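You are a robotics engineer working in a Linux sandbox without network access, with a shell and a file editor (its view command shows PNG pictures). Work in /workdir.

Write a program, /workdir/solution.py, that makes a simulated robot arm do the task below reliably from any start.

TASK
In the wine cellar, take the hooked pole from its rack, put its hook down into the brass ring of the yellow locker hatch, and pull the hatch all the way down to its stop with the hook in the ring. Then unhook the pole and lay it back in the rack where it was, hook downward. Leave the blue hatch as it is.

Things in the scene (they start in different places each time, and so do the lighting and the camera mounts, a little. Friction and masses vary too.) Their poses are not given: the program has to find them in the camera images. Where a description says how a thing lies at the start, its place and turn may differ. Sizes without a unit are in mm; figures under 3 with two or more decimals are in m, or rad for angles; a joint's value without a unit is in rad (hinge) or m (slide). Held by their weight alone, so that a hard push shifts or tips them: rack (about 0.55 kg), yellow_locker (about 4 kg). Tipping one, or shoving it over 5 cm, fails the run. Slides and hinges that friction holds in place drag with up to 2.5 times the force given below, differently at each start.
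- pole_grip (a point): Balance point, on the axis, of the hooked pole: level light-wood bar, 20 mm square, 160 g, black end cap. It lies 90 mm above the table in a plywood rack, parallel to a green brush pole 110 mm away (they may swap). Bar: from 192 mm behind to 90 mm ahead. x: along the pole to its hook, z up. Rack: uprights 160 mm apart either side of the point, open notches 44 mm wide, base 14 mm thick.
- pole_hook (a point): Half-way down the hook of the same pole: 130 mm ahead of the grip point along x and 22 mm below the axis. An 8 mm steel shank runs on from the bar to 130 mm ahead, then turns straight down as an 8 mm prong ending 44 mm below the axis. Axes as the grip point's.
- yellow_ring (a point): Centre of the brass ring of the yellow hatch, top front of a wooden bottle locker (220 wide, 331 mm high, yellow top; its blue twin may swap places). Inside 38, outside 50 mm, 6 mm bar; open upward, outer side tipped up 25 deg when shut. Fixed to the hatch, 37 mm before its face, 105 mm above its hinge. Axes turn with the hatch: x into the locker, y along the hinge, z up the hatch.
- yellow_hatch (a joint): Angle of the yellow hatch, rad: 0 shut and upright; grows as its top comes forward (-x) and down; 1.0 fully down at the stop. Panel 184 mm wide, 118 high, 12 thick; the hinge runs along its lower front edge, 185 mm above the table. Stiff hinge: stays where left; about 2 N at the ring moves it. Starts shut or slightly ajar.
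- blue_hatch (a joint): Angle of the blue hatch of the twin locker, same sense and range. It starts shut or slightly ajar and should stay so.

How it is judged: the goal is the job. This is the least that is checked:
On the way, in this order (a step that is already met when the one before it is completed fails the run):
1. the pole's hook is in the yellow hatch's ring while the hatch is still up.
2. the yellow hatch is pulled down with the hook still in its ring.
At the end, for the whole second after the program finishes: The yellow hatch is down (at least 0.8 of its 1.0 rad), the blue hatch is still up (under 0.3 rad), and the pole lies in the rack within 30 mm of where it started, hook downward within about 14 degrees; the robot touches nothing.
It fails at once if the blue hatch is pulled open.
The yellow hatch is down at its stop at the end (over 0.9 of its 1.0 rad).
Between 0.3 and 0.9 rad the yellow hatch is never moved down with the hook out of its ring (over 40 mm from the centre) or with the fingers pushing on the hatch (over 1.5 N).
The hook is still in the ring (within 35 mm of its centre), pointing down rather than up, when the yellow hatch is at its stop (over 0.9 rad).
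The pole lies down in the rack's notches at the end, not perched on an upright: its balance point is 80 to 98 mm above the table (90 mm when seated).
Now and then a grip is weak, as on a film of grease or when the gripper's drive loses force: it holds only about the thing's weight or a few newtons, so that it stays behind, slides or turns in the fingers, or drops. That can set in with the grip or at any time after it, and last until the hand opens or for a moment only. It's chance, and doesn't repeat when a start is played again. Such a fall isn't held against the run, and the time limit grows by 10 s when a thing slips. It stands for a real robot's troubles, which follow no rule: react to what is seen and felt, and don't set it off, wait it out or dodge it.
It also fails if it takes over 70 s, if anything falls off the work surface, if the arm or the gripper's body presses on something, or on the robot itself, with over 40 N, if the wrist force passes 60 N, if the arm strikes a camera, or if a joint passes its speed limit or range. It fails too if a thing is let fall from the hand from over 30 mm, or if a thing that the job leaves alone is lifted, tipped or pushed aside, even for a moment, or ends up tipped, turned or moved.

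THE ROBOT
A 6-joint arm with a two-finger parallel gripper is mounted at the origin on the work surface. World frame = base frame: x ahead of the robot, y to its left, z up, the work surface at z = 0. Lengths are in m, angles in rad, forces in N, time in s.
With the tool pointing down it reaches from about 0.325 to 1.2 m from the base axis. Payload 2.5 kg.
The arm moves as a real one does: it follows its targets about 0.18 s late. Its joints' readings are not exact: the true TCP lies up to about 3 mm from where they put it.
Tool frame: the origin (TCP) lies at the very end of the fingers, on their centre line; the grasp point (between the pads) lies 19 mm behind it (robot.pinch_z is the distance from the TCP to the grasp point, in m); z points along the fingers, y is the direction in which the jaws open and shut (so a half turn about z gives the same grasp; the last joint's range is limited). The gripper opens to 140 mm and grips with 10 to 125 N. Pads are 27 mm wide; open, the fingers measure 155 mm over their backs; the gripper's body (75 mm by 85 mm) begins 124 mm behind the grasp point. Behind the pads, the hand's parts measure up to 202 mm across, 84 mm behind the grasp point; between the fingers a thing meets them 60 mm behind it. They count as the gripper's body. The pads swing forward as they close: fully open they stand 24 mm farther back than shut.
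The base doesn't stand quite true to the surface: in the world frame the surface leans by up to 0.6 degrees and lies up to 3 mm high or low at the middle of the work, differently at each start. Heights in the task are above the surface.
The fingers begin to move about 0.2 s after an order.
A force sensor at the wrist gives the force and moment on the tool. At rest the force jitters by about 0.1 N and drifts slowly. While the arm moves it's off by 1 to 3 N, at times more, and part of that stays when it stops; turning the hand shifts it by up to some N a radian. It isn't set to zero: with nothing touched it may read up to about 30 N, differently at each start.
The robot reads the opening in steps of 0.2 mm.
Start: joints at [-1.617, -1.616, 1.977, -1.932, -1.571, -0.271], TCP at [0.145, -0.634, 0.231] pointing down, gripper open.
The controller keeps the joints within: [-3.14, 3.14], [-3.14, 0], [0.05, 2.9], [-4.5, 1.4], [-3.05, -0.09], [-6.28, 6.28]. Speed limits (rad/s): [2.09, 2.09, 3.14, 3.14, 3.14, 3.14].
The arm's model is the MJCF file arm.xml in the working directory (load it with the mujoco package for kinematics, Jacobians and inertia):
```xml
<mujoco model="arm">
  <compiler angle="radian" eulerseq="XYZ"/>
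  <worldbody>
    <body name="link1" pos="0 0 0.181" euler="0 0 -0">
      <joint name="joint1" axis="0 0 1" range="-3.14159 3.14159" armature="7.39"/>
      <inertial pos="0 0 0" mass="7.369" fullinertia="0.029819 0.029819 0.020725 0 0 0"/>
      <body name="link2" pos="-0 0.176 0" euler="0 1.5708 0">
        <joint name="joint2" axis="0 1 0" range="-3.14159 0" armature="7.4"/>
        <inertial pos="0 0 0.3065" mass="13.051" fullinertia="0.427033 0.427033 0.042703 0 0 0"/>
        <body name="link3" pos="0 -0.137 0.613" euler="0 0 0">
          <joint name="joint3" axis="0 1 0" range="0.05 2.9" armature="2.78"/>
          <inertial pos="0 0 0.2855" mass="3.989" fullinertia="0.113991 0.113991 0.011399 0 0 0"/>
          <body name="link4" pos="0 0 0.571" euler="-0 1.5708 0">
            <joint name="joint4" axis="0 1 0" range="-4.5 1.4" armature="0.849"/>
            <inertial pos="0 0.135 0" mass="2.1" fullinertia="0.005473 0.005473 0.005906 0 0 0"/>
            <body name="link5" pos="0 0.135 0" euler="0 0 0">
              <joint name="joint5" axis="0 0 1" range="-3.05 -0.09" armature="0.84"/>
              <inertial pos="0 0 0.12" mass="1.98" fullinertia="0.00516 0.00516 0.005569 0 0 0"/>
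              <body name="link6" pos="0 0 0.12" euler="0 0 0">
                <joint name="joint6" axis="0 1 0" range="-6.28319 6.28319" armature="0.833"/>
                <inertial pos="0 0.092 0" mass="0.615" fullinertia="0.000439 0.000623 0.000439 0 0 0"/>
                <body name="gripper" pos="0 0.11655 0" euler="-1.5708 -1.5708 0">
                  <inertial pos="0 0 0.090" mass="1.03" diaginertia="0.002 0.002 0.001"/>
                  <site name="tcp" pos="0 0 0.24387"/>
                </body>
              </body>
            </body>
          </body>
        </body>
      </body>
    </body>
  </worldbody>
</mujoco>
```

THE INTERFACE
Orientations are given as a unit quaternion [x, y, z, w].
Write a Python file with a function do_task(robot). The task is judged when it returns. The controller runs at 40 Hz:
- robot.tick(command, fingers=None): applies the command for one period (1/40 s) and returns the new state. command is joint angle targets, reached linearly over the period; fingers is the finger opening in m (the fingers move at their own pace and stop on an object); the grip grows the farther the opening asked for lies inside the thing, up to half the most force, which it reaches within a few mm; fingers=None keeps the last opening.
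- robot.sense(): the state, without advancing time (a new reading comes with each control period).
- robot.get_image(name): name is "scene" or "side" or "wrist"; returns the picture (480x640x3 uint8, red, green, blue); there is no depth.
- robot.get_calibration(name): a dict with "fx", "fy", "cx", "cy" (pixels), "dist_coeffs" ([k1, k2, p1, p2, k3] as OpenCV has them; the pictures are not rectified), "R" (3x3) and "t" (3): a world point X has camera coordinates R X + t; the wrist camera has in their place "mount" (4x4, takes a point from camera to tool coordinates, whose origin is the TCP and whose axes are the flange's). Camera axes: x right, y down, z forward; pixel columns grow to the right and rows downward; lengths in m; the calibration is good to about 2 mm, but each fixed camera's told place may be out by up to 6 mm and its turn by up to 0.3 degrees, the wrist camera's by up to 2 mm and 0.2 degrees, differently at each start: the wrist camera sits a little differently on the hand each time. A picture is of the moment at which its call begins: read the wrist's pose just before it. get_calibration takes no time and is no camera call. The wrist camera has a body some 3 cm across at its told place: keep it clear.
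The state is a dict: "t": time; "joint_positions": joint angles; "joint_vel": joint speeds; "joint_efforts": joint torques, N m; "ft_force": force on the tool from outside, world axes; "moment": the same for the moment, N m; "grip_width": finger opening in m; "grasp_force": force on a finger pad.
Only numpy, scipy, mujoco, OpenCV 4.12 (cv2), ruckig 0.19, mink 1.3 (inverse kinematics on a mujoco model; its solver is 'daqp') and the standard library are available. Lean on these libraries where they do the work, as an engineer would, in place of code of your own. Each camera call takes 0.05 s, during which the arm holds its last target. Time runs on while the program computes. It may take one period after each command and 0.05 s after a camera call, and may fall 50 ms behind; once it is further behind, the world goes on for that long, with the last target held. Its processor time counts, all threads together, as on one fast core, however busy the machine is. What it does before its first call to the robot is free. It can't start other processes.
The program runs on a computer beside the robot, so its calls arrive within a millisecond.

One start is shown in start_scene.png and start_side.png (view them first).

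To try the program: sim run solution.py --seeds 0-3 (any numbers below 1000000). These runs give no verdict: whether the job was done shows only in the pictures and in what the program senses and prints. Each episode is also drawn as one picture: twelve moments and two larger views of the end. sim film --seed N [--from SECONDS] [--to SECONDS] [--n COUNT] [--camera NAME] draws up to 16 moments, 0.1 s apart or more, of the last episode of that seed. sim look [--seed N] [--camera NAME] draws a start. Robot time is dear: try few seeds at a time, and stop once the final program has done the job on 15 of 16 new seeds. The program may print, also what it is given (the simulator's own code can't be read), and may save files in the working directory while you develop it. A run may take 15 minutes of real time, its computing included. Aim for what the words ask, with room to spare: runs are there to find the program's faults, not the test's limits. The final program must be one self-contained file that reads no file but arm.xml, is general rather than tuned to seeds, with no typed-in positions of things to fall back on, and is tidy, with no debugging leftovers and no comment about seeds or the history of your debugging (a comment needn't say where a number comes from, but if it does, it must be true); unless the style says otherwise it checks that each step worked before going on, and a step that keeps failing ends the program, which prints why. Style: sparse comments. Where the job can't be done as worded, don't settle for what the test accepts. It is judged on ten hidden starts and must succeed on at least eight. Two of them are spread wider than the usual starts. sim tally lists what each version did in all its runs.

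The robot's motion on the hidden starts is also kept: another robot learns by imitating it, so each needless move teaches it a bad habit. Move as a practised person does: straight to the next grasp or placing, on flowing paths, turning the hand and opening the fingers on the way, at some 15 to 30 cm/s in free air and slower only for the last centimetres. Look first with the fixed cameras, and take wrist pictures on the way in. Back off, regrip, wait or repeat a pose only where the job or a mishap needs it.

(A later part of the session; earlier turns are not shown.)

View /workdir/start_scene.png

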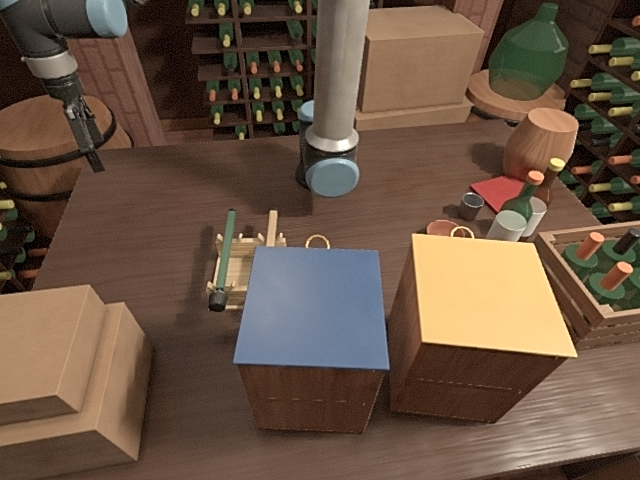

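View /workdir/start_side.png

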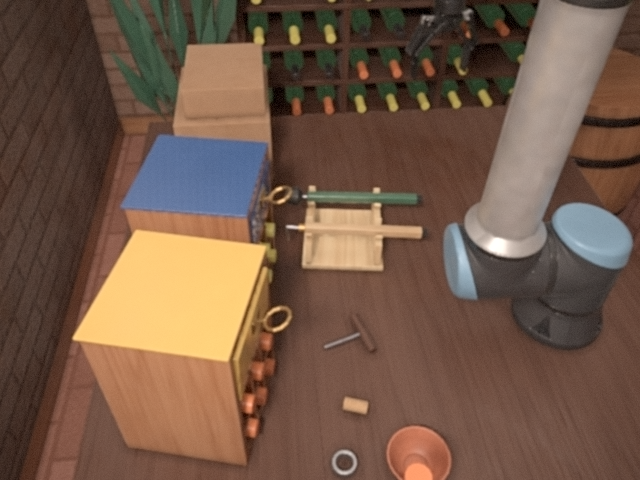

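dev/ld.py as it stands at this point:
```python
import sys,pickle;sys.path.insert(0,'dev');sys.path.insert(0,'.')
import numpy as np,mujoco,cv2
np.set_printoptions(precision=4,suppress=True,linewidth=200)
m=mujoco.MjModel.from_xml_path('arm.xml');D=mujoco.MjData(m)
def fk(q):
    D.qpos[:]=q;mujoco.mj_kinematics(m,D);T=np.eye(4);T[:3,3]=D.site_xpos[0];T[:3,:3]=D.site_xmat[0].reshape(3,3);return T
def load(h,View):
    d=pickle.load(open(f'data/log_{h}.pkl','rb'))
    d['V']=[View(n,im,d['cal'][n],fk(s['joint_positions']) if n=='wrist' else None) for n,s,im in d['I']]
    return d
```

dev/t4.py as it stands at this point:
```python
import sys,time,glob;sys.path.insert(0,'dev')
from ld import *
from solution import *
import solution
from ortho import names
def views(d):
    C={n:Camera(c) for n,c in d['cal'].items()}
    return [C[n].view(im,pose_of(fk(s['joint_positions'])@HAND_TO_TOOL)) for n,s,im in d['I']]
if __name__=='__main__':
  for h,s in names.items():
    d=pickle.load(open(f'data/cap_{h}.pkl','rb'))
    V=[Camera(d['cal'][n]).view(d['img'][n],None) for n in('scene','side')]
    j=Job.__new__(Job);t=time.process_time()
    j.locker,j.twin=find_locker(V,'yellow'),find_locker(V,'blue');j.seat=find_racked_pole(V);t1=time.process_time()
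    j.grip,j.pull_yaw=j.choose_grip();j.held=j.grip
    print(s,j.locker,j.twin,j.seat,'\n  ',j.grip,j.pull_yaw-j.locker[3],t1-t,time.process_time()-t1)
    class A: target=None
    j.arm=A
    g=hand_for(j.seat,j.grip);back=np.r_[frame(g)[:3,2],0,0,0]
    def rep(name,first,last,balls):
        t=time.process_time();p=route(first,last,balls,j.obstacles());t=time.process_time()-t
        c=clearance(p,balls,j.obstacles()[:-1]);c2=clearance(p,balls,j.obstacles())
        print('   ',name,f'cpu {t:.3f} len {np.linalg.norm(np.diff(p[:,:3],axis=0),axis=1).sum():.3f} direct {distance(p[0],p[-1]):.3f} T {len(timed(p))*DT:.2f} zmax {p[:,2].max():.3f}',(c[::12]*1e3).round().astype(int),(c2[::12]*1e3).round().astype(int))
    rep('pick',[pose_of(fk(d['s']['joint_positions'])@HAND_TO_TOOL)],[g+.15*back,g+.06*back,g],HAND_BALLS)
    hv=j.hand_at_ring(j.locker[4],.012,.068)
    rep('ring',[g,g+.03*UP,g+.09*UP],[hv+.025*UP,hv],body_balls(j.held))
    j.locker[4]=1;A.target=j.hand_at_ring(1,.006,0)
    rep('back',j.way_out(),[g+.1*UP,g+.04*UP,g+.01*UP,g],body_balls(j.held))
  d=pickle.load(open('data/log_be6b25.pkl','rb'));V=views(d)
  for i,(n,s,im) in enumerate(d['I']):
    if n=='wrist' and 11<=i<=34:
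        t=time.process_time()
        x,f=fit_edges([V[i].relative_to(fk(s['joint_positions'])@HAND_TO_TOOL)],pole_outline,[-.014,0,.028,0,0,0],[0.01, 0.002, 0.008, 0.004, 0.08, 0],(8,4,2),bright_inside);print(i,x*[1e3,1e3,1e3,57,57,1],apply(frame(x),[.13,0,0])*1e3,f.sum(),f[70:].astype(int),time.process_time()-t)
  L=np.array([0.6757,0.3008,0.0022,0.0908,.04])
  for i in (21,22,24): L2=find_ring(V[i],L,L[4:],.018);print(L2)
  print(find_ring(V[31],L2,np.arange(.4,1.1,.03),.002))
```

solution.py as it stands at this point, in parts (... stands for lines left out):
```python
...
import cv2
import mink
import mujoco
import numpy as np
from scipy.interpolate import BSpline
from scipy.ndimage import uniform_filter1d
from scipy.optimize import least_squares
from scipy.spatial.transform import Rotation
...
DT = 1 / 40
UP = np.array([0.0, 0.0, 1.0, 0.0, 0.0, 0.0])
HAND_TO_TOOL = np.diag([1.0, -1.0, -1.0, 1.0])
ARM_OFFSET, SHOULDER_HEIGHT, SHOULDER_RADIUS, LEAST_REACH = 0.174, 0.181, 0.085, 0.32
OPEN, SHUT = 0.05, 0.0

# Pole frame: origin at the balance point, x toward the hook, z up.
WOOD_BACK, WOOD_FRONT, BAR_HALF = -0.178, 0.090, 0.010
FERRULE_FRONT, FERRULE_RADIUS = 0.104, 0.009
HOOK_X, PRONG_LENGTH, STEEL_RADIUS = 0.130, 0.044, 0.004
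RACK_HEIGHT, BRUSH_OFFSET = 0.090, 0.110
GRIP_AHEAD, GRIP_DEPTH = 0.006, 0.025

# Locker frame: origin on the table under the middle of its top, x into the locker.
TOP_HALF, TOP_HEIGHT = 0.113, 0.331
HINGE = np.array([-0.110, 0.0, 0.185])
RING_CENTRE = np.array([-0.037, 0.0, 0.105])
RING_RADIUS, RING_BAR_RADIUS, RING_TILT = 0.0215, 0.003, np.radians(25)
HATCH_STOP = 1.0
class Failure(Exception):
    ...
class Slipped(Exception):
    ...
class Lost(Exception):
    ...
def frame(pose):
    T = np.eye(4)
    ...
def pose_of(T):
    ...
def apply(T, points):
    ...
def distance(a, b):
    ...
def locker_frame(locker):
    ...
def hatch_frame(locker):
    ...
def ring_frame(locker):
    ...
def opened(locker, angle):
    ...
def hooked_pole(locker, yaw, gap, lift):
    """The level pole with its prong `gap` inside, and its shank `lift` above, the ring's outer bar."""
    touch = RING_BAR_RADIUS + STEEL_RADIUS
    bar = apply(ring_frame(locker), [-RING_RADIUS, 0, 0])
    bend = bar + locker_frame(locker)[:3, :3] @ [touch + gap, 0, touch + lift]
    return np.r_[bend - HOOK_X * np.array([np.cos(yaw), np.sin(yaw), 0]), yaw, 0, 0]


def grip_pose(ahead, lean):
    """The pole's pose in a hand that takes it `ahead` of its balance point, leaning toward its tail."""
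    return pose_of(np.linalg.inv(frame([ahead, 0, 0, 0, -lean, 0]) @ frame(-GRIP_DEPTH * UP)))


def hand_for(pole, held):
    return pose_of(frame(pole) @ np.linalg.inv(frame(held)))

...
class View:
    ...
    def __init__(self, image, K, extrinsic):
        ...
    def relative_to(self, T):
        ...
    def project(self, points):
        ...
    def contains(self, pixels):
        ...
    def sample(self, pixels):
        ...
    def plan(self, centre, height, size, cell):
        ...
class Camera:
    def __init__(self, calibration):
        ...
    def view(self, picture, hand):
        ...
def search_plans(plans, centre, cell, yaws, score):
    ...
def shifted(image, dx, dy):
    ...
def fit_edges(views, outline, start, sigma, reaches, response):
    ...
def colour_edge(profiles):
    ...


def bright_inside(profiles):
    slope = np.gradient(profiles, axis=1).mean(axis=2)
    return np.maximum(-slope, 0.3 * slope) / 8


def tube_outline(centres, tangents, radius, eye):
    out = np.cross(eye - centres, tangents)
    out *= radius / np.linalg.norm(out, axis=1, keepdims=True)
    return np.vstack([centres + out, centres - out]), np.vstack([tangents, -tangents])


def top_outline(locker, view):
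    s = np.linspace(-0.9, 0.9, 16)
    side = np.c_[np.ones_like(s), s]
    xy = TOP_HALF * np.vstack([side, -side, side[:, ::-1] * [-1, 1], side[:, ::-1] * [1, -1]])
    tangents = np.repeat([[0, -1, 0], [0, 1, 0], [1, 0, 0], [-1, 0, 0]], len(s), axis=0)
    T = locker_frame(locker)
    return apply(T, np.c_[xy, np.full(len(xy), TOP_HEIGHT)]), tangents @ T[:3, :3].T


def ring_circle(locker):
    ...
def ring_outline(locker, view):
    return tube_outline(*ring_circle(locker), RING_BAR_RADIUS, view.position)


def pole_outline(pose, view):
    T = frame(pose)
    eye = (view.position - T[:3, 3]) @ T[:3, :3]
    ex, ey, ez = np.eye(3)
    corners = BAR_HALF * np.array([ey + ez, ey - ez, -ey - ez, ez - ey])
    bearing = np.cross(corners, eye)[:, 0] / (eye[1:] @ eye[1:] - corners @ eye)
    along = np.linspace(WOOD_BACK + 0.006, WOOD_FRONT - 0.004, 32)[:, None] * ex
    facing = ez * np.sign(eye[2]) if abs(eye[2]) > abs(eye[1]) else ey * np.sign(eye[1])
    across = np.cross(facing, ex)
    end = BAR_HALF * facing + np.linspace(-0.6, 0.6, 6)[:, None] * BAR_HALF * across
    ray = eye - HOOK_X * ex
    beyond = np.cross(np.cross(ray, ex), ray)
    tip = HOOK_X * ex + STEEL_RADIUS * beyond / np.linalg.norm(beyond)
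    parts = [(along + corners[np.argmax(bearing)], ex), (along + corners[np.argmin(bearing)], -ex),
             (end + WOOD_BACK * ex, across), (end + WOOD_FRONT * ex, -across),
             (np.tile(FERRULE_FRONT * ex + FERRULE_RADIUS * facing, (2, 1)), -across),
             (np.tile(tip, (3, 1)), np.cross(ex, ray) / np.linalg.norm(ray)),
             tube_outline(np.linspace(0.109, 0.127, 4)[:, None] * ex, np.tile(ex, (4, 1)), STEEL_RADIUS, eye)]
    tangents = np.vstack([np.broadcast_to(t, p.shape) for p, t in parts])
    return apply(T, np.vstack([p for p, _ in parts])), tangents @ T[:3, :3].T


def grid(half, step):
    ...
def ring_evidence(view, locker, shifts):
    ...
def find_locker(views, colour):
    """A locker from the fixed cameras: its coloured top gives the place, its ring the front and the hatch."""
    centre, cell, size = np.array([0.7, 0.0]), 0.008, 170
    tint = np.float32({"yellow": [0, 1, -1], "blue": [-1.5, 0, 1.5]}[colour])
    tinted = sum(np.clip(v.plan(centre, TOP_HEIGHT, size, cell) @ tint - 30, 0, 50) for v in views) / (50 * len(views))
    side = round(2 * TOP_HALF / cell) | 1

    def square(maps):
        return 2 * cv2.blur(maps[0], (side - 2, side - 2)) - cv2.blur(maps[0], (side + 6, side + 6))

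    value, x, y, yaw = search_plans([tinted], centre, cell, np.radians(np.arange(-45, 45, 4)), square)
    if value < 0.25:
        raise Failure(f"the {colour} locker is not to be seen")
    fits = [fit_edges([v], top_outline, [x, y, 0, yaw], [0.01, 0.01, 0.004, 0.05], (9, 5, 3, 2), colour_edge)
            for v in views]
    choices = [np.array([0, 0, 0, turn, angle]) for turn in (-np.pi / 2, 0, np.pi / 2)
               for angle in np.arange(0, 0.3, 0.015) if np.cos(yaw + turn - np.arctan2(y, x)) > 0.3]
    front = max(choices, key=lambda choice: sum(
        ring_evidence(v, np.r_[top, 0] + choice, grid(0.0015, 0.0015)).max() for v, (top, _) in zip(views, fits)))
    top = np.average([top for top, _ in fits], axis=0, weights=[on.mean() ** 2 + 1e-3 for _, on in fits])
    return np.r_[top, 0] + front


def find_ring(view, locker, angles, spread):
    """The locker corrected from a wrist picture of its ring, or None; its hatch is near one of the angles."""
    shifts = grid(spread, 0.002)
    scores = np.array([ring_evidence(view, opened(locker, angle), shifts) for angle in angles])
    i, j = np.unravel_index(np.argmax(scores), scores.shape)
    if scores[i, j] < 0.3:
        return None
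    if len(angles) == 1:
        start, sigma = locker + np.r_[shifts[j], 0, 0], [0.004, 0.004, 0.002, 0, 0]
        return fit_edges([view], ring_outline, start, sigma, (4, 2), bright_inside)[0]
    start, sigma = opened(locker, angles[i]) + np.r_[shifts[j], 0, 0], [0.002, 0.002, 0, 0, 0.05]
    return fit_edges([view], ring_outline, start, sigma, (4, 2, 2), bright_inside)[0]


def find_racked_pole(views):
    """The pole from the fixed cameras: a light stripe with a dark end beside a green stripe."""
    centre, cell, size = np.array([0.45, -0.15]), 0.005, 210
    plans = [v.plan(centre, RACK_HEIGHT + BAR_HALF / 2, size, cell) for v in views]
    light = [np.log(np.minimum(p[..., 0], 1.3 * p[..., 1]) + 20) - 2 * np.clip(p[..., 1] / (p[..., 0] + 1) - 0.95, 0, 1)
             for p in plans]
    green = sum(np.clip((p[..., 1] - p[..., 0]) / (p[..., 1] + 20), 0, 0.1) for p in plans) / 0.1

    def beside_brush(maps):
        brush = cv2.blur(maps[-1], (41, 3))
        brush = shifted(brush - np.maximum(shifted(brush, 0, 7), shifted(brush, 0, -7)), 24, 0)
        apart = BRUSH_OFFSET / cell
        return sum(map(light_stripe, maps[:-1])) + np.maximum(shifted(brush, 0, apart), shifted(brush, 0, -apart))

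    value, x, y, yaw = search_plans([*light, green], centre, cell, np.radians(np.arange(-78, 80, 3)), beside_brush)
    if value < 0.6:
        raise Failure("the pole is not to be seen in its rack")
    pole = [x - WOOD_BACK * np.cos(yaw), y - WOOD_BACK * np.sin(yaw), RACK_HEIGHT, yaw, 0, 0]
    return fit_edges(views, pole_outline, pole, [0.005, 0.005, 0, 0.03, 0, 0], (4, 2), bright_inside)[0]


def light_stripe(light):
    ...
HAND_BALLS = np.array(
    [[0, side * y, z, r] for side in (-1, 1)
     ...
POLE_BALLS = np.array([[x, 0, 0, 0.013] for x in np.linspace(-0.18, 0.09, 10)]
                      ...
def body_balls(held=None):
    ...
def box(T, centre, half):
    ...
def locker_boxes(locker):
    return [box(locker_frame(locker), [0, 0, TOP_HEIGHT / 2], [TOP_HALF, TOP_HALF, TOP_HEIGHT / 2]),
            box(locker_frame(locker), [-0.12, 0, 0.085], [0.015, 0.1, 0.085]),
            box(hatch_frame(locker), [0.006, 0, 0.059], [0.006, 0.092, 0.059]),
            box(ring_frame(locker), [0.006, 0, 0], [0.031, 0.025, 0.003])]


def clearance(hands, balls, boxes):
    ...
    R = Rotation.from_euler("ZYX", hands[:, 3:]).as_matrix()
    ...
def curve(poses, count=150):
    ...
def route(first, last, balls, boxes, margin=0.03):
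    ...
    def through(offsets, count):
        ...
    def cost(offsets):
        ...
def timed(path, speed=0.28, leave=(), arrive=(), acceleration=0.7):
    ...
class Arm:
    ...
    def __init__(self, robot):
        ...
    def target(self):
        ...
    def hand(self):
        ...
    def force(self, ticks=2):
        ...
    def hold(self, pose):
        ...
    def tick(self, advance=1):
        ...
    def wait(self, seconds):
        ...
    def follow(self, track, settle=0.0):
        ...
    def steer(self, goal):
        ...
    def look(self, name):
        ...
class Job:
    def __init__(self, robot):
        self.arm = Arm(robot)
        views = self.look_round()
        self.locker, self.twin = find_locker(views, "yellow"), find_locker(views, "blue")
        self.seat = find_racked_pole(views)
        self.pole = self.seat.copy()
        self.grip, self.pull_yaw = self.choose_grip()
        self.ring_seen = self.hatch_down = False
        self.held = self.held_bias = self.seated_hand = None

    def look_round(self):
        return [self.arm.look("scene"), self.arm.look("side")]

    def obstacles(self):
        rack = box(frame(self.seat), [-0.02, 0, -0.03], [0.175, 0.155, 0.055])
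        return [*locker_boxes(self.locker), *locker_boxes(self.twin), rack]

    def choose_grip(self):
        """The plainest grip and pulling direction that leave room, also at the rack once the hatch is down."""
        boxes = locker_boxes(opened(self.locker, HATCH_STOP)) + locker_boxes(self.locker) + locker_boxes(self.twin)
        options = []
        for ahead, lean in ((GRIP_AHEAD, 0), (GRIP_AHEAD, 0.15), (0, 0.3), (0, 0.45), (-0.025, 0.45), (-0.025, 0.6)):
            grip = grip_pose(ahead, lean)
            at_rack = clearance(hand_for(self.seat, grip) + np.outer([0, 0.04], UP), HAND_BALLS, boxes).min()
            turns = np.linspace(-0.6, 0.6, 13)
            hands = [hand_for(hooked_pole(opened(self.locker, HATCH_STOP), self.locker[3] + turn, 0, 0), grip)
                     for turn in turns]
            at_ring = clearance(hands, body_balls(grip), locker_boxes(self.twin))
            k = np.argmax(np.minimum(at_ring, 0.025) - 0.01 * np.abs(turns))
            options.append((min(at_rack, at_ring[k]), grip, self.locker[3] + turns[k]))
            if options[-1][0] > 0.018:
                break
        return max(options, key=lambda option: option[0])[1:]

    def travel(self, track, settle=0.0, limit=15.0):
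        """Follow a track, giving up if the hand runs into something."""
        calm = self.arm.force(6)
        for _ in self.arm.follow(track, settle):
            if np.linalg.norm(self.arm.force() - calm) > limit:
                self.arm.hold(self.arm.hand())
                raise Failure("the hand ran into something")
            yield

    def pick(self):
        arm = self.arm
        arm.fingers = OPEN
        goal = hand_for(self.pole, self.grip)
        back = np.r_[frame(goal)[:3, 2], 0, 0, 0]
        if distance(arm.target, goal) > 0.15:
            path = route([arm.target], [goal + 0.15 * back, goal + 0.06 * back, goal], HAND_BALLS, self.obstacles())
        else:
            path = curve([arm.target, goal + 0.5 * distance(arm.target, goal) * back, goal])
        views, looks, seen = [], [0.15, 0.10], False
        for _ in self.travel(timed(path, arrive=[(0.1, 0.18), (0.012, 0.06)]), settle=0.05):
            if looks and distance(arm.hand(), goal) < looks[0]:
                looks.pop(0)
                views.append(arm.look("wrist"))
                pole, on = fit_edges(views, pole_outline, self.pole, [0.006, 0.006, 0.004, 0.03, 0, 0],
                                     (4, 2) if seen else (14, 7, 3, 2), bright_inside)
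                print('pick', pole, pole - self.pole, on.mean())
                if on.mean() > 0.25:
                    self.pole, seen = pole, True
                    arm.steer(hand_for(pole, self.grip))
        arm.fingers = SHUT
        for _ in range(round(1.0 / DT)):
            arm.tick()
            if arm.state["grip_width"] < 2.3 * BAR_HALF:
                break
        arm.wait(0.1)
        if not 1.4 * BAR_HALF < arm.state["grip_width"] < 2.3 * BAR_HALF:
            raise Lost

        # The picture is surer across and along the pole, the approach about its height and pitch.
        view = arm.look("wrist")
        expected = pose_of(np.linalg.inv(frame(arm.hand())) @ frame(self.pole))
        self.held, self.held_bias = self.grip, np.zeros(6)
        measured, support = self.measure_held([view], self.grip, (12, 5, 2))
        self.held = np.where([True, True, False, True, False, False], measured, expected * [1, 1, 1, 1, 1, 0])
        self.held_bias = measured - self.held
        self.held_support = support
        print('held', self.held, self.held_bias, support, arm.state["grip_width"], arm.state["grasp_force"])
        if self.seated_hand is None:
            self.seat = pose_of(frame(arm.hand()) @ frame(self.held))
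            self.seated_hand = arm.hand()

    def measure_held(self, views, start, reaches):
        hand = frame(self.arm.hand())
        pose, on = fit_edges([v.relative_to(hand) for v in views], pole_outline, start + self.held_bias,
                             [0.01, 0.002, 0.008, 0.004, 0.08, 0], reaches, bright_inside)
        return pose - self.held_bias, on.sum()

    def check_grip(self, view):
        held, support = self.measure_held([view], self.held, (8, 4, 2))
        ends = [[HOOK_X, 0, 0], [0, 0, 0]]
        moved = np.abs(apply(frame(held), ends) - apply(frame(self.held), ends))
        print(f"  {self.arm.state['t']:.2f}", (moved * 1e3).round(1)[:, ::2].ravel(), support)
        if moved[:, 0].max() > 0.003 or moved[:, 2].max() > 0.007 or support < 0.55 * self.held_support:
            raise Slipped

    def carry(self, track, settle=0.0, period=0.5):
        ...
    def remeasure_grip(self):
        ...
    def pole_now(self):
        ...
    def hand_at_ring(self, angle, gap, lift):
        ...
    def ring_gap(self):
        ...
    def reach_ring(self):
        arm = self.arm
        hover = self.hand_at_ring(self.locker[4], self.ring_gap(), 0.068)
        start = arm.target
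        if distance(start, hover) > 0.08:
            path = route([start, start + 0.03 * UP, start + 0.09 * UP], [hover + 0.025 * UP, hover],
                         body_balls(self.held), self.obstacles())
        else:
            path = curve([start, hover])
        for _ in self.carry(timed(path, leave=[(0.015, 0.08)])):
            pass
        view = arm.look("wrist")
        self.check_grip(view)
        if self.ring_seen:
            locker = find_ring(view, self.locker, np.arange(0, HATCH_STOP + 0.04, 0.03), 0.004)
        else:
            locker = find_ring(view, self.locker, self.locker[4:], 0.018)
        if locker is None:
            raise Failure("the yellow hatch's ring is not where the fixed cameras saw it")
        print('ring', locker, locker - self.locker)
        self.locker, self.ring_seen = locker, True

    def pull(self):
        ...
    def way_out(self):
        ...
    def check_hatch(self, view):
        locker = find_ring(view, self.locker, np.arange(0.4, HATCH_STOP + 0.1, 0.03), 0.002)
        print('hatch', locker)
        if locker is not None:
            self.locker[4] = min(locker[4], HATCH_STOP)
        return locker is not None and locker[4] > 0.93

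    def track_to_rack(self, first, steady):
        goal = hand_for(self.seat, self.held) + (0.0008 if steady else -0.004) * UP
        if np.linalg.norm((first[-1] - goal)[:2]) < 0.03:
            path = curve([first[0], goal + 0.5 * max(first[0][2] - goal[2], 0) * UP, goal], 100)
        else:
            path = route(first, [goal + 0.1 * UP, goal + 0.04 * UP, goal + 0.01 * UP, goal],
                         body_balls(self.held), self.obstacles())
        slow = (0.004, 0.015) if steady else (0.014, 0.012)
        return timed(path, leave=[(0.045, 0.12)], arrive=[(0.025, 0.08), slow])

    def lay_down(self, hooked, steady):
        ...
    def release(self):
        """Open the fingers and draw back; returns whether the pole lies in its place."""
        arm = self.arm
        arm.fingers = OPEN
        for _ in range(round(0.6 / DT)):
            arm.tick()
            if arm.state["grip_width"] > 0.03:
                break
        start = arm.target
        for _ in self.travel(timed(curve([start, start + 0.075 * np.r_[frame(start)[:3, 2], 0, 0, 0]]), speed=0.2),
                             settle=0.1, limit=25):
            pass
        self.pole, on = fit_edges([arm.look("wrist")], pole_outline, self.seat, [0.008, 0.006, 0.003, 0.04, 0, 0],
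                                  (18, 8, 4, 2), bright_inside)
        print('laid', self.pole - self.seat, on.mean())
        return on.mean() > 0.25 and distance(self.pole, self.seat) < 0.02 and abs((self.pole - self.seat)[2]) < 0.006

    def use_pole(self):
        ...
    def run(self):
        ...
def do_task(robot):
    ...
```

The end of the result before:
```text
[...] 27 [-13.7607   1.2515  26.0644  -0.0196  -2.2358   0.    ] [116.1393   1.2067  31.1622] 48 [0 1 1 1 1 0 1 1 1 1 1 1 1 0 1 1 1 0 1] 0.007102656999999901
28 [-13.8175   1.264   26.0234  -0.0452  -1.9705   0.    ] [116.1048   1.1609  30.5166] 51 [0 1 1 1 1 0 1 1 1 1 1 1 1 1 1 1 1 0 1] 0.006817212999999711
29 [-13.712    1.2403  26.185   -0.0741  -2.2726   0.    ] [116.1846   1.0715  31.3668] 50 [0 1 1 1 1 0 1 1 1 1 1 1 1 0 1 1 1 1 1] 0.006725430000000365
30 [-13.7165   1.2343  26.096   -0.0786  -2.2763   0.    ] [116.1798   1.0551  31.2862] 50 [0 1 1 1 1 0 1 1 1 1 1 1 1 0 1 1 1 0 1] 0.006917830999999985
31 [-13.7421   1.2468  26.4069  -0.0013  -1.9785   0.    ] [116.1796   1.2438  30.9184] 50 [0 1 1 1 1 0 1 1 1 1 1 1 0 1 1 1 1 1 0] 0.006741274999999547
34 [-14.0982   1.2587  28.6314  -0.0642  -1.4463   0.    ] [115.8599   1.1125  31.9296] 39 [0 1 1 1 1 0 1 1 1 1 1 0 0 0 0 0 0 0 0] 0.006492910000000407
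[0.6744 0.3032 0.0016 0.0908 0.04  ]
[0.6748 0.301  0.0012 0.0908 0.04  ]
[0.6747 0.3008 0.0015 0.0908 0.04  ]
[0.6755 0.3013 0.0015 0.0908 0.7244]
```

```bash
cd /workdir; cat > dev/t5.py <<'E'
import sys,time,glob;sys.path.insert(0,'dev')
from ld import *
from solution import *
d=pickle.load(open(f'data/cap_42e124.pkl','rb'))
V=[Camera(d['cal'][n]).view(d['img'][n],None) for n in('scene','side')]
r=[]
for v in V:
    top,on=fit_edges([v], top_outline, [.771,-.197, 0, -.557], [0.01, 0.01, 0.004, 0.05], (9, 5, 3, 2), colour_edge)
    print(top,np.array([ring_evidence(v,np.r_[top,a],grid(.0015,.0015)).max() for a in np.arange(0,.3,.015)]).round(2))
    im=cv2.resize(v.image.astype('u1'),None,fx=8,fy=8,interpolation=cv2.INTER_CUBIC)
    for a,c in((.13,(255,0,0)),(.285,(0,0,255))):
        P=v.project(ring_circle(np.r_[top,a])[0])
        for q in P: cv2.circle(im,tuple(int(k) for k in q*8+3.5),2,c,-1)
    r.append(cv2.getRectSubPix(im,(700,700),tuple(P.mean(0)*8)))
cv2.imwrite('/tmp/a.png',np.hstack(r)[...,::-1])
L=np.array([ 0.6562,-0.1716,0.0031,0.1227,0.105]);S=np.array([ 0.4269,-0.2908,0.09,-0.6419,0,0])
B=locker_boxes(opened(L,1))
for ahead in (.006,-.025,.04):
  for lean in (-.3,0,.15,.3,.45,.6,.8):
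    h=hand_for(S,grip_pose(ahead,lean))
    print(ahead,lean,[round(clearance(h,HAND_BALLS,b)[0]*1e3) for b in ([],B[:1],B[2:3],B[3:])],np.array([clearance(h,b[None],B)[0]*1e3 for b in HAND_BALLS]).round())
E
python dev/t5.py
```

View /tmp/a.png

```text
[ 0.7739 -0.205   0.0057 -0.5586] [0.04 0.04 0.04 0.03 0.07 0.12 0.15 0.19 0.24 0.32 0.43 0.56 0.64 0.68 0.69 0.7  0.71 0.71 0.7  0.71]
[ 0.7702 -0.1921  0.0018 -0.5571] [-0.14 -0.08 -0.06 -0.06 -0.07 -0.13 -0.05  0.06  0.16  0.1  -0.02 -0.19 -0.19 -0.16 -0.13 -0.12 -0.09 -0.1  -0.1  -0.08]
0.006 -0.3 [301, 20, -9, 45] [104.  98.  98.  70.  74.  62.  40.  19.  -8.  -9.  11.  20.  45.  58.]
0.006 0 [203, 54, -15, 20] [103. 103.  91.  69.  72.  68.  47.  20. -11. -15.   9.  51.  94.  47.]
0.006 0.15 [153, 68, 2, 8] [102. 102.  87.  74.  71.  70.  41.   8.   3.   2.  24.  61. 114.  31.]
0.006 0.3 [104, 88, 18, -1] [101. 102.  86.  73.  69.  73.  38.  -1.   6.  19.  39.  72. 104.  29.]
0.006 0.45 [57, 57, 34, -5] [57. 57. 57. 57. 57. 57. 37. -5.  4. 23. 54. 57. 57. 41.]
0.006 0.6 [14, 14, 14, 3] [14. 14. 14. 14. 14. 14. 14.  3.  9. 14. 14. 14. 14. 14.]
0.006 0.8 [-37, -37, -37, -37] [-37. -37. -37. -37. -37. -37. -37. -37. -37. -37. -37. -37. -37. -37.]
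-0.025 -0.3 [270, 34, -25, 21] [122.  97.  87.  72.  96.  73.  40.  21. -11. -25.  -4.  34.  51.  51.]
-0.025 0 [172, 68, 6, -5] [123.  95.  81.  72.  94.  70.  30.  -5.   8.   6.  25.  60. 113.  24.]
-0.025 0.15 [122, 89, 23, -14] [122.  95.  81.  70.  93.  70.  28. -14.   7.  24.  43.  75. 122.  24.]
-0.025 0.3 [73, 73, 39, -6] [73. 73. 73. 71. 73. 70. 29. -6. 10. 32. 59. 73. 73. 40.]
-0.025 0.45 [26, 26, 26, 5] [26. 26. 26. 26. 26. 26. 26.  5. 18. 26. 26. 26. 26. 26.]
-0.025 0.6 [-17, -17, -17, -17] [-17. -17. -17. -17. -17. -17. -17. -17. -17. -17. -17. -17. -17. -17.]
-0.025 0.8 [-68, -68, -68, -68] [-68. -68. -68. -68. -68. -68. -68. -68. -68. -68. -68. -68. -68. -68.]
0.04 -0.3 [335, 18, 8, 72] [85. 81. 88. 77. 49. 38. 16.  5.  8. 16. 26. 18. 50. 77.]
0.04 0 [236, 45, -19, 46] [ 83.  84.  94.  68.  47.  43.  29.  13. -14. -19.   4.  47.  75.  52.]
0.04 0.15 [186, 53, -20, 33] [ 83.  86.  95.  68.  46.  46.  35.  20. -15. -20.   6.  50. 102.  53.]
0.04 0.3 [138, 63, -5, 20] [ 82.  88.  98.  71.  45.  48.  41.  25.  -3.  -5.  18.  56. 109.  36.]
0.04 0.45 [91, 66, 12, 8] [82. 89. 91. 78. 44. 51. 47. 17.  8. 12. 31. 65. 91. 29.]
0.04 0.6 [48, 48, 30, 1] [48. 48. 48. 48. 43. 48. 48. 12.  1. 12. 41. 48. 48. 37.]
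0.04 0.8 [-3, -3, -3, -3] [-3. -3. -3. -3. -3. -3. -3. -3. -3. -3. -3. -3. -3. -3.]
```

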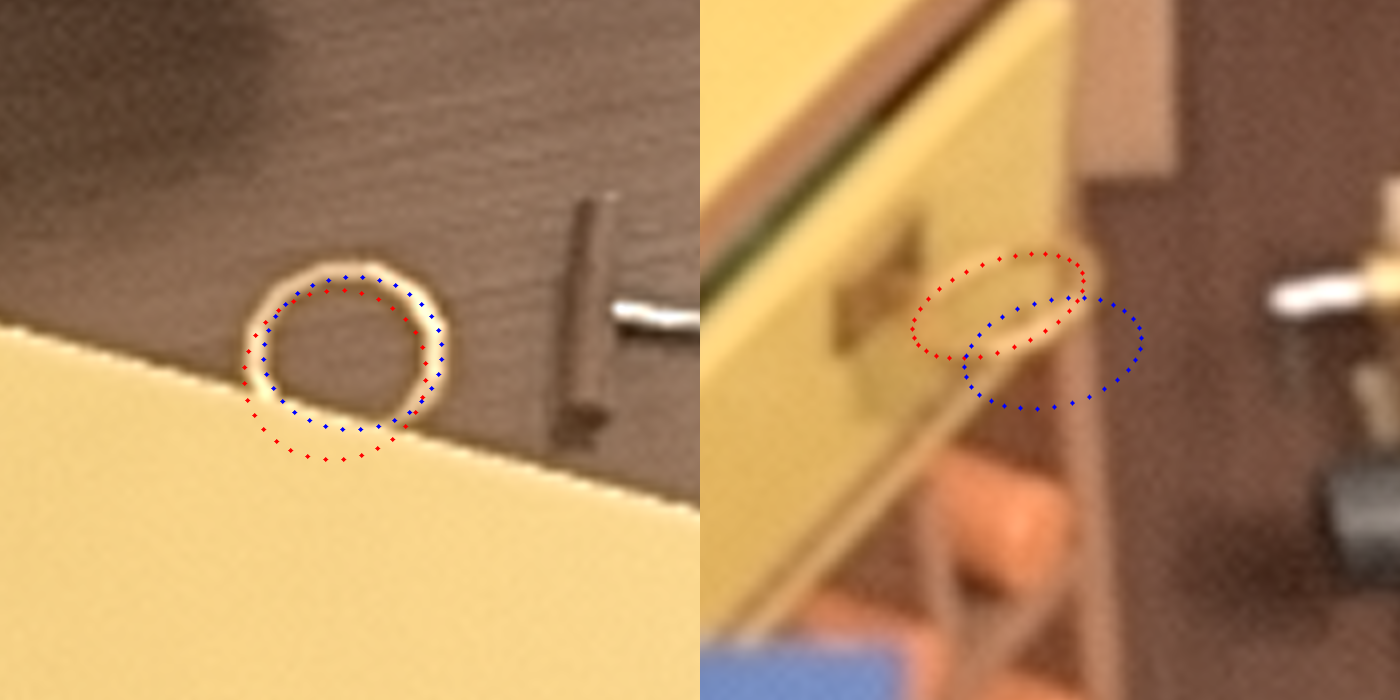

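```bash
cd /workdir; python - <<'E'
s=open('solution.py').read()
def rep(a,b):
    global s
    assert s.count(a)==1,a
    s=s.replace(a,b)
rep('''    ray = eye - HOOK_X * ex
    beyond = np.cross(np.cross(ray, ex), ray)
    tip = HOOK_X * ex + STEEL_RADIUS * beyond / np.linalg.norm(beyond)
''','')
rep(''', -across),
             (np.tile(FERRULE_FRONT * ex + FERRULE_RADIUS * facing, (2, 1)), -across),
             (np.tile(tip, (3, 1)), np.cross(ex, ray) / np.linalg.norm(ray)),
             tube_outline(np.linspace(0.109, 0.127, 4)[:, None] * ex, np.tile(ex, (4, 1)), STEEL_RADIUS, eye)]''',', -across)]')
rep("FERRULE_FRONT, FERRULE_RADIUS = 0.104, 0.009\n","")
rep("WOOD_FRONT - 0.004, 32)","WOOD_FRONT - 0.004, 60)")
rep("np.linspace(-0.6, 0.6, 6)","np.linspace(-0.7, 0.7, 10)")
a=s.index("def tube_outline");b=s.index("def top_outline");s=s[:a]+s[b:]
rep("    return tube_outline(*ring_circle(locker), RING_BAR_RADIUS, view.position)","""    centres, tangents = ring_circle(locker)
    out = np.cross(view.position - centres, tangents)
    out *= RING_BAR_RADIUS / np.linalg.norm(out, axis=1, keepdims=True)
    return np.vstack([centres + out, centres - out]), np.vstack([tangents, -tangents])""")
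rep("np.arange(0, 0.3, 0.015)","np.arange(0, 0.22, 0.015)")
rep("grid(0.0015, 0.0015)","grid(0.003, 0.0015)")
rep("""    front = max(choices, key=lambda choice: sum(
        ring_evidence(v, np.r_[top, 0] + choice, grid(0.003, 0.0015)).max() for v, (top, _) in zip(views, fits)))
""","""    shifts = grid(0.003, 0.0015)
    doubt = 2e4 * (shifts ** 2).sum(axis=1)
    front = max(choices, key=lambda choice: sum(
        (ring_evidence(v, np.r_[top, 0] + choice, shifts) - doubt).max() for v, (top, _) in zip(views, fits)))
""")
a=s.index("def find_ring");b=s.index("def find_racked_pole")
s=s[:a]+'''def find_ring(view, locker, place_sigma, angle_sigma):
    """The locker corrected from a wrist picture of its ring, or None if the ring is not there."""
    shifts = grid(4 * place_sigma, 0.002)
    angles = np.unique(np.clip(locker[4] + np.arange(-3, 3.1, 0.025 / angle_sigma) * angle_sigma, 0, HATCH_STOP + 0.05))
    evidence = np.array([ring_evidence(view, opened(locker, angle), shifts) for angle in angles])
    doubt = ((angles - locker[4])[:, None] / angle_sigma) ** 2 + (shifts ** 2).sum(axis=1) / place_sigma ** 2
    i, j = np.unravel_index(np.argmax(evidence - 0.012 * doubt), evidence.shape)
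    print('evidence', evidence[i, j])
    if evidence[i, j] < 0.25:
        return None
    start = opened(locker, angles[i]) + np.r_[shifts[j], 0, 0]
    return fit_edges([view], ring_outline, start, [0.002, 0.002, place_sigma / 2, 0, 0.2 * angle_sigma], (4, 2),
                     bright_inside)[0]


'''+s[b:]
rep("""        if self.ring_seen:
            locker = find_ring(view, self.locker, np.arange(0, HATCH_STOP + 0.04, 0.03), 0.004)
        else:
            locker = find_ring(view, self.locker, self.locker[4:], 0.018)
""","""        locker = find_ring(view, self.locker, *((0.001, 0.12) if self.ring_seen else (0.004, 0.04)))
""")
rep("find_ring(view, self.locker, np.arange(0.4, HATCH_STOP + 0.1, 0.03), 0.002)","find_ring(view, self.locker, 0.001, 0.12)")
rep("[0.006, 0, 0], [0.031, 0.025, 0.003])]","[0.006, 0, 0], [0.029, 0.022, 0.003])]")
a=s.index("    def choose_grip");b=s.index("    def travel")
s=s[:a]+'''    def choose_grip(self):
        """The plainest grip, pulling direction and roll at the rack that leave room once the hatch is down."""
        down = opened(self.locker, HATCH_STOP)
        boxes = locker_boxes(down) + locker_boxes(self.twin)
        turns, rolls = np.linspace(-0.6, 0.6, 13), np.linspace(-0.21, 0.21, 7)
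        options = []
        for lean in (0, 0.15, 0.3, 0.45):
            grip = grip_pose(lean)
            hands = [hand_for(hooked_pole(down, down[3] + turn, 0, 0), grip) for turn in turns]
            at_ring = np.minimum(clearance(hands, body_balls(grip), locker_boxes(self.twin)), 0.025)
            hands = [hand_for(self.seat + [0, 0, 0, 0, 0, roll], grip) for roll in rolls]
            at_rack = np.minimum(np.min([clearance([backed_off(hand, d) for hand in hands], HAND_BALLS, boxes)
                                         for d in (0, 0.04, 0.075)], axis=0), 0.018)
            i, j = np.argmax(at_ring - 0.01 * np.abs(turns)), np.argmax(at_rack - 0.01 * np.abs(rolls))
            options.append((min(at_ring[i], at_rack[j]) - 0.01 * lean, grip, down[3] + turns[i], rolls[j]))
        return max(options, key=lambda option: option[0])[1:]

'''+s[b:]
rep("self.grip, self.pull_yaw = self.choose_grip()","self.grip, self.pull_yaw, self.rack_roll = self.choose_grip()")
rep('''def grip_pose(ahead, lean):
    """The pole's pose in a hand that takes it `ahead` of its balance point, leaning toward its tail."""
    return pose_of(np.linalg.inv(frame([ahead, 0''','''def backed_off(hand, length):
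    return hand + length * np.r_[frame(hand)[:3, 2], 0, 0, 0]


def grip_pose(lean):
    """The pole's pose in a hand that takes it by its balance point, leaning toward its tail."""
    return pose_of(np.linalg.inv(frame([GRIP_AHEAD, 0''')
rep("        back = np.r_[frame(goal)[:3, 2], 0, 0, 0]\n","")
rep("[goal + 0.15 * back, goal + 0.06 * back, goal], HAND_BALLS, self.obstacles())","[backed_off(goal, d) for d in (0.15, 0.06, 0)], HAND_BALLS, self.obstacles())")
rep("goal + 0.5 * distance(arm.target, goal) * back","backed_off(goal, 0.5 * distance(arm.target, goal))")
rep("""start + 0.075 * np.r_[frame(start)[:3, 2], 0, 0, 0]]), speed=0.2),
                             settle""","backed_off(start, 0.075)]), speed=0.2), settle")
rep("goal = hand_for(self.seat, self.held) + (0.0008 if steady else -0.004) * UP","""rise = BAR_HALF * abs(self.rack_roll) + (0.0008 if steady else -0.004)
        goal = hand_for(self.seat + [0, 0, rise, 0, 0, self.rack_roll], self.held)""")
rep("(0.004, 0.015) if","(0.005, 0.015) if")
a=s.index("        # The picture is surer");b=s.index("    def check_grip")
s=s[:a]+'''        # The picture is surer across and along the pole, the approach about its height and pitch.
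        expected = pose_of(np.linalg.inv(frame(arm.hand())) @ frame(self.pole))
        measured, self.held_support = self.measure_held(arm.look("wrist"), self.grip, (12, 5, 2))
        self.held = np.array([*measured[:2], expected[2], measured[3], expected[4], 0])
        print('held', self.held, measured, self.held_support, arm.state["grip_width"], arm.state["grasp_force"])
        if not self.seat_felt:
            self.seat, self.seat_felt = pose_of(frame(arm.hand()) @ frame(self.held)), True

    def measure_held(self, view, start, reaches):
        pose, on = fit_edges([view.relative_to(frame(self.arm.hand()))], pole_outline, start,
                             [0.01, 0.002, 0.008, 0.004, 0.08, 0], reaches, bright_inside)
        return pose, on.sum()

'''+s[b:]
s=s.replace("self.measure_held([view]","self.measure_held(view")
rep("""        self.ring_seen = self.hatch_down = False
        self.held = self.held_bias = self.seated_hand = None""","""        self.seat_felt = self.ring_seen = self.hatch_down = False
        self.held, self.held_support = None, 0""")
rep("moved[:, 2].max() > 0.007","moved[0, 2] > 0.009 or moved[1, 2] > 0.006")
open('solution.py','w').write(s)
t=open('dev/t4.py').read()
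t=t.replace("j.grip,j.pull_yaw=","j.grip,j.pull_yaw,j.rack_roll=").replace("j.pull_yaw-j.locker[3],","j.pull_yaw-j.locker[3],j.rack_roll,").replace("    j.locker[4]=1;","    g=hand_for(j.seat+[0,0,0,0,0,j.rack_roll],j.grip);j.locker[4]=1;").replace("L[4:],.018",".004,.04").replace("L2,np.arange(.4,1.1,.03),.002","opened(L2,1),.001,.12").replace("f[70:].astype(int),","").replace(",(c2[::12]*1e3).round().astype(int)","")
open('dev/t4.py','w').write(t)
E
python dev/t4.py
```

```text
0 [ 0.7721 -0.1988  0.0036 -0.5579  0.21  ] [ 0.7667  0.1542  0.0048 -0.0618  0.135 ] [ 0.4338 -0.3586  0.09    0.2065  0.      0.    ] 
   [-0.006  0.     0.025  0.     0.     0.   ] 0.0 -2.7755575615628914e-17 0.31634667799999994 0.045022224
    pick cpu 0.074 len 0.535 direct 0.437 T 2.80 zmax 0.231 [330 301 281 266 256 250 245 242 239 204 176 154 139 130 124 122 122]
    ring cpu 0.209 len 0.478 direct 0.425 T 2.48 zmax 0.350 [108 108 108 108 106  97  81  61  47  42  32  31  32  31  33  38  34]
    back cpu 0.135 len 0.603 direct 0.365 T 2.98 zmax 0.330 [ -6   2  -3  -7   9   9  24  46  35  54  70  93 106 108 108 108 108]
1 [ 0.6756  0.1522 -0.0002  0.2069  0.045 ] [ 0.8119 -0.1269 -0.0046  0.2397  0.135 ] [ 0.5005 -0.2409  0.09    0.0652  0.      0.    ] 
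   [-0.006  0.     0.025  0.     0.     0.   ] 0.29999999999999993 -2.7755575615628914e-17 0.29636889199999983 0.04385553700000022
    pick cpu 0.073 len 0.662 direct 0.559 T 3.18 zmax 0.231 [330 288 258 238 226 219 216 216 189 157 134 119 107  94  76  60  49]
    ring cpu 0.130 len 0.465 direct 0.421 T 2.40 zmax 0.356 [46 49 56 63 63 64 66 62 56 78 64 37 30 30 32 35 35]
    back cpu 0.145 len 0.530 direct 0.347 T 2.80 zmax 0.264 [ -6   2  -3  -7   9  14  22  25  56 108  81  77  64  63  55  49  46]
2 [ 0.6879 -0.2208 -0.0004 -0.0344  0.105 ] [ 0.7186  0.1377  0.0017 -0.1157  0.105 ] [ 0.3332 -0.3562  0.09   -0.1476  0.      0.    ] 
   [-0.006  0.     0.025  0.     0.     0.   ] 0.0 -2.7755575615628914e-17 0.32301141899999974 0.052751526000000215
    pick cpu 0.089 len 0.470 direct 0.377 T 2.50 zmax 0.231 [330 297 270 249 233 221 209 198 189 182 174 162 152 143 137 135 133]
    ring cpu 0.152 len 0.418 direct 0.320 T 2.10 zmax 0.357 [102 102 102 102 102 101 100 104 102  92  80  66  52  50  43  42  36]
    back cpu 0.143 len 0.348 direct 0.188 T 2.15 zmax 0.258 [ -6   2  -3  -7   9  13  16  21  20  25  47  73  95 102  88  80  75]
3 [0.6757 0.3008 0.0024 0.0906 0.045 ] [ 0.719  -0.0246 -0.0006 -0.1591  0.09  ] [ 0.4507 -0.4408  0.09    0.149   0.      0.    ] 
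   [-0.006  0.     0.025  0.     0.     0.   ] 0.0 -2.7755575615628914e-17 0.354816628 0.051086520000000135
    pick cpu 0.079 len 0.499 direct 0.403 T 2.68 zmax 0.231 [330 314 304 298 296 295 295 297 301 305 302 292 287 286 286 286 286]
    ring cpu 0.147 len 0.861 direct 0.772 T 3.70 zmax 0.366 [286 286 286 286 284 271 249 215 166 111  53  39  31  79  41  39  36]
    back cpu 0.182 len 0.895 direct 0.730 T 4.12 zmax 0.276 [ -6   2  -3  -7   9  12  18  30  40  58 117 233 281 286 286 286 286]
7 [0.7897 0.2362 0.0054 0.2184 0.09  ] [ 0.7683 -0.0979  0.0023 -0.2492  0.075 ] [ 0.5163 -0.3811  0.09    0.4172  0.      0.    ] 
   [-0.006  0.     0.025  0.     0.     0.   ] 0.0 -2.7755575615628914e-17 0.375667226 0.0657350929999998
    pick cpu 0.120 len 0.585 direct 0.484 T 3.03 zmax 0.231 [330 308 295 289 286 286 289 282 250 221 198 177 163 155 150 148 148]
    ring cpu 0.300 len 0.746 direct 0.622 T 3.30 zmax 0.401 [139 139 139 139 136 119  87  43  32  46  56  77  92  94  66  48  36]
    back cpu 0.115 len 0.785 direct 0.558 T 3.62 zmax 0.338 [ -6   2  -3  -7   9  14  42  80  36  51  43 102 136 139 139 139 139]
10 [ 0.8076 -0.0476  0.0024  0.0379  0.15  ] [ 0.7647  0.2359  0.0036 -0.1579  0.12  ] [ 0.4744 -0.1486  0.09    0.6019  0.      0.    ] 
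   [-0.006  0.     0.025  0.     0.     0.   ] 0.0 -2.7755575615628914e-17 0.2950812890000005 0.04112108699999961
    pick cpu 0.083 len 0.719 direct 0.615 T 3.50 zmax 0.231 [330 273 230 201 181 169 161 158 159 165 155 133 115  98  82  69  60]
    ring cpu 0.130 len 0.391 direct 0.293 T 2.08 zmax 0.357 [59 61 66 74 85 85 80 59 53 57 57 51 44 38 40 41 35]
    back cpu 0.138 len 0.390 direct 0.147 T 2.38 zmax 0.267 [-6  2 -3 -7  9 13 18 27 28 24 21  8 23 48 65 55 48]
11 [ 0.6562 -0.1716  0.0031  0.1227  0.105 ] [ 0.6936  0.1135 -0.001   0.0431  0.06  ] [ 0.43   -0.2897  0.09   -0.6215  0.      0.    ] 
   [-0.0059  0.      0.0259  0.      0.15    0.    ] 0.09999999999999996 0.21 0.3157904370000004 0.049470028
    pick cpu 0.084 len 0.576 direct 0.477 T 2.78 zmax 0.231 [330 282 244 215 194 177 164 147 112  80  55  40  27  26  36  46  46]
    ring cpu 0.160 len 0.330 direct 0.297 T 1.95 zmax 0.357 [46 45 44 43 31 22 23 29 26 21 20 23 28 30 35 40 35]
    back cpu 0.140 len 0.401 direct 0.184 T 2.53 zmax 0.266 [-6  2 -3 -7  9 14 24 39 37 43 45 22 -1 -4  6 14 17]
11 [-13.3977   1.1627  28.0364   0.0062  -0.5445   0.    ] [116.5964   1.1767  29.2783] 62 0.007656751999999933
12 [-13.6308   1.1956  27.5847   0.0676   0.1928   0.    ] [116.3683   1.3499  27.1449] 59 0.0074619900000003625
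13 [-13.795    1.2809  26.7794   0.1269   1.1796   0.    ] [116.1768   1.5702  24.0893] 54 0.007703595000000618
14 [-14.0363   1.4518  24.5527   0.1903   2.1885   0.    ] [115.8671   1.8855  19.5625] 54 0.008280694999999838
15 [-13.4725   1.3303  27.1926   0.0584  -0.2112   0.    ] [116.5265   1.4635  27.6742] 59 0.007897129999999919
16 [-13.6087   1.3806  25.668    0.0719   0.2913   0.    ] [116.3895   1.5446  25.0036] 60 0.008338143999999659
17 [-13.6036   1.2687  27.2198   0.0453  -0.0305   0.    ] [116.3963   1.3721  27.2893] 65 0.007625638999999573
18 [-13.9033   1.3148  26.9139   0.1047   0.7386   0.    ] [116.0855   1.5536  25.2295] 66 0.007487931000000003
19 [-14.4258   1.3024  27.3833   0.1329   1.0439   0.    ] [115.552    1.6055  25.0026] 69 0.009299267000000278
20 [-13.4973   1.2558  27.3371   0.0465  -0.2998   0.    ] [116.5009   1.3617  28.0209] 63 0.008768437999999712
21 [-13.8847   1.2794  26.8181   0.0515  -0.4841   0.    ] [116.1106   1.3969  27.9222] 67 0.007864967999999806
22 [-13.8685   1.2765  26.4512   0.0392  -0.7853   0.    ] [116.1192   1.3659  28.2421] 69 0.006758397999999666
23 [-14.0082   1.2709  26.2741   0.0316  -0.7892   0.    ] [115.9793   1.343   28.0739] 67 0.007984883000000664
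24 [-14.0064   1.2645  26.4146   0.0325  -0.7603   0.    ] [115.982    1.3386  28.1485] 67 0.007783909000000477
27 [-13.8268   1.2669  26.0583   0.0111  -1.34     0.    ] [116.1372   1.2921  29.1141] 67 0.009036115999999872
28 [-13.9083   1.2803  25.9805  -0.0258  -0.9895   0.    ] [116.0721   1.2214  28.2373] 67 0.008690217999999916
29 [-13.9813   1.2757  25.9811  -0.0265  -0.8004   0.    ] [116.0059   1.2154  27.8064] 67 0.009564126999999978
30 [-13.9335   1.2578  26.0556  -0.0323  -0.9373   0.    ] [116.0489   1.1842  28.1931] 66 0.007708412000000386
31 [-14.022    1.2559  26.4197   0.0246  -0.6444   0.    ] [115.9697   1.3119  27.8894] 68 0.008384455999999929
34 [-13.6706   1.2753  28.152    0.0355   0.2651   0.    ] [116.328    1.3563  27.5473] 57 0.007618418999999932
evidence 0.9716753
[0.6724 0.3014 0.0012 0.0908 0.021 ]
evidence 0.80121386
[0.6753 0.3009 0.0015 0.0908 0.0454]
evidence 0.9266318
[0.6751 0.3008 0.0014 0.0908 0.0454]
evidence 0.8532583
[0.6744 0.3012 0.0014 0.0908 0.7105]
```

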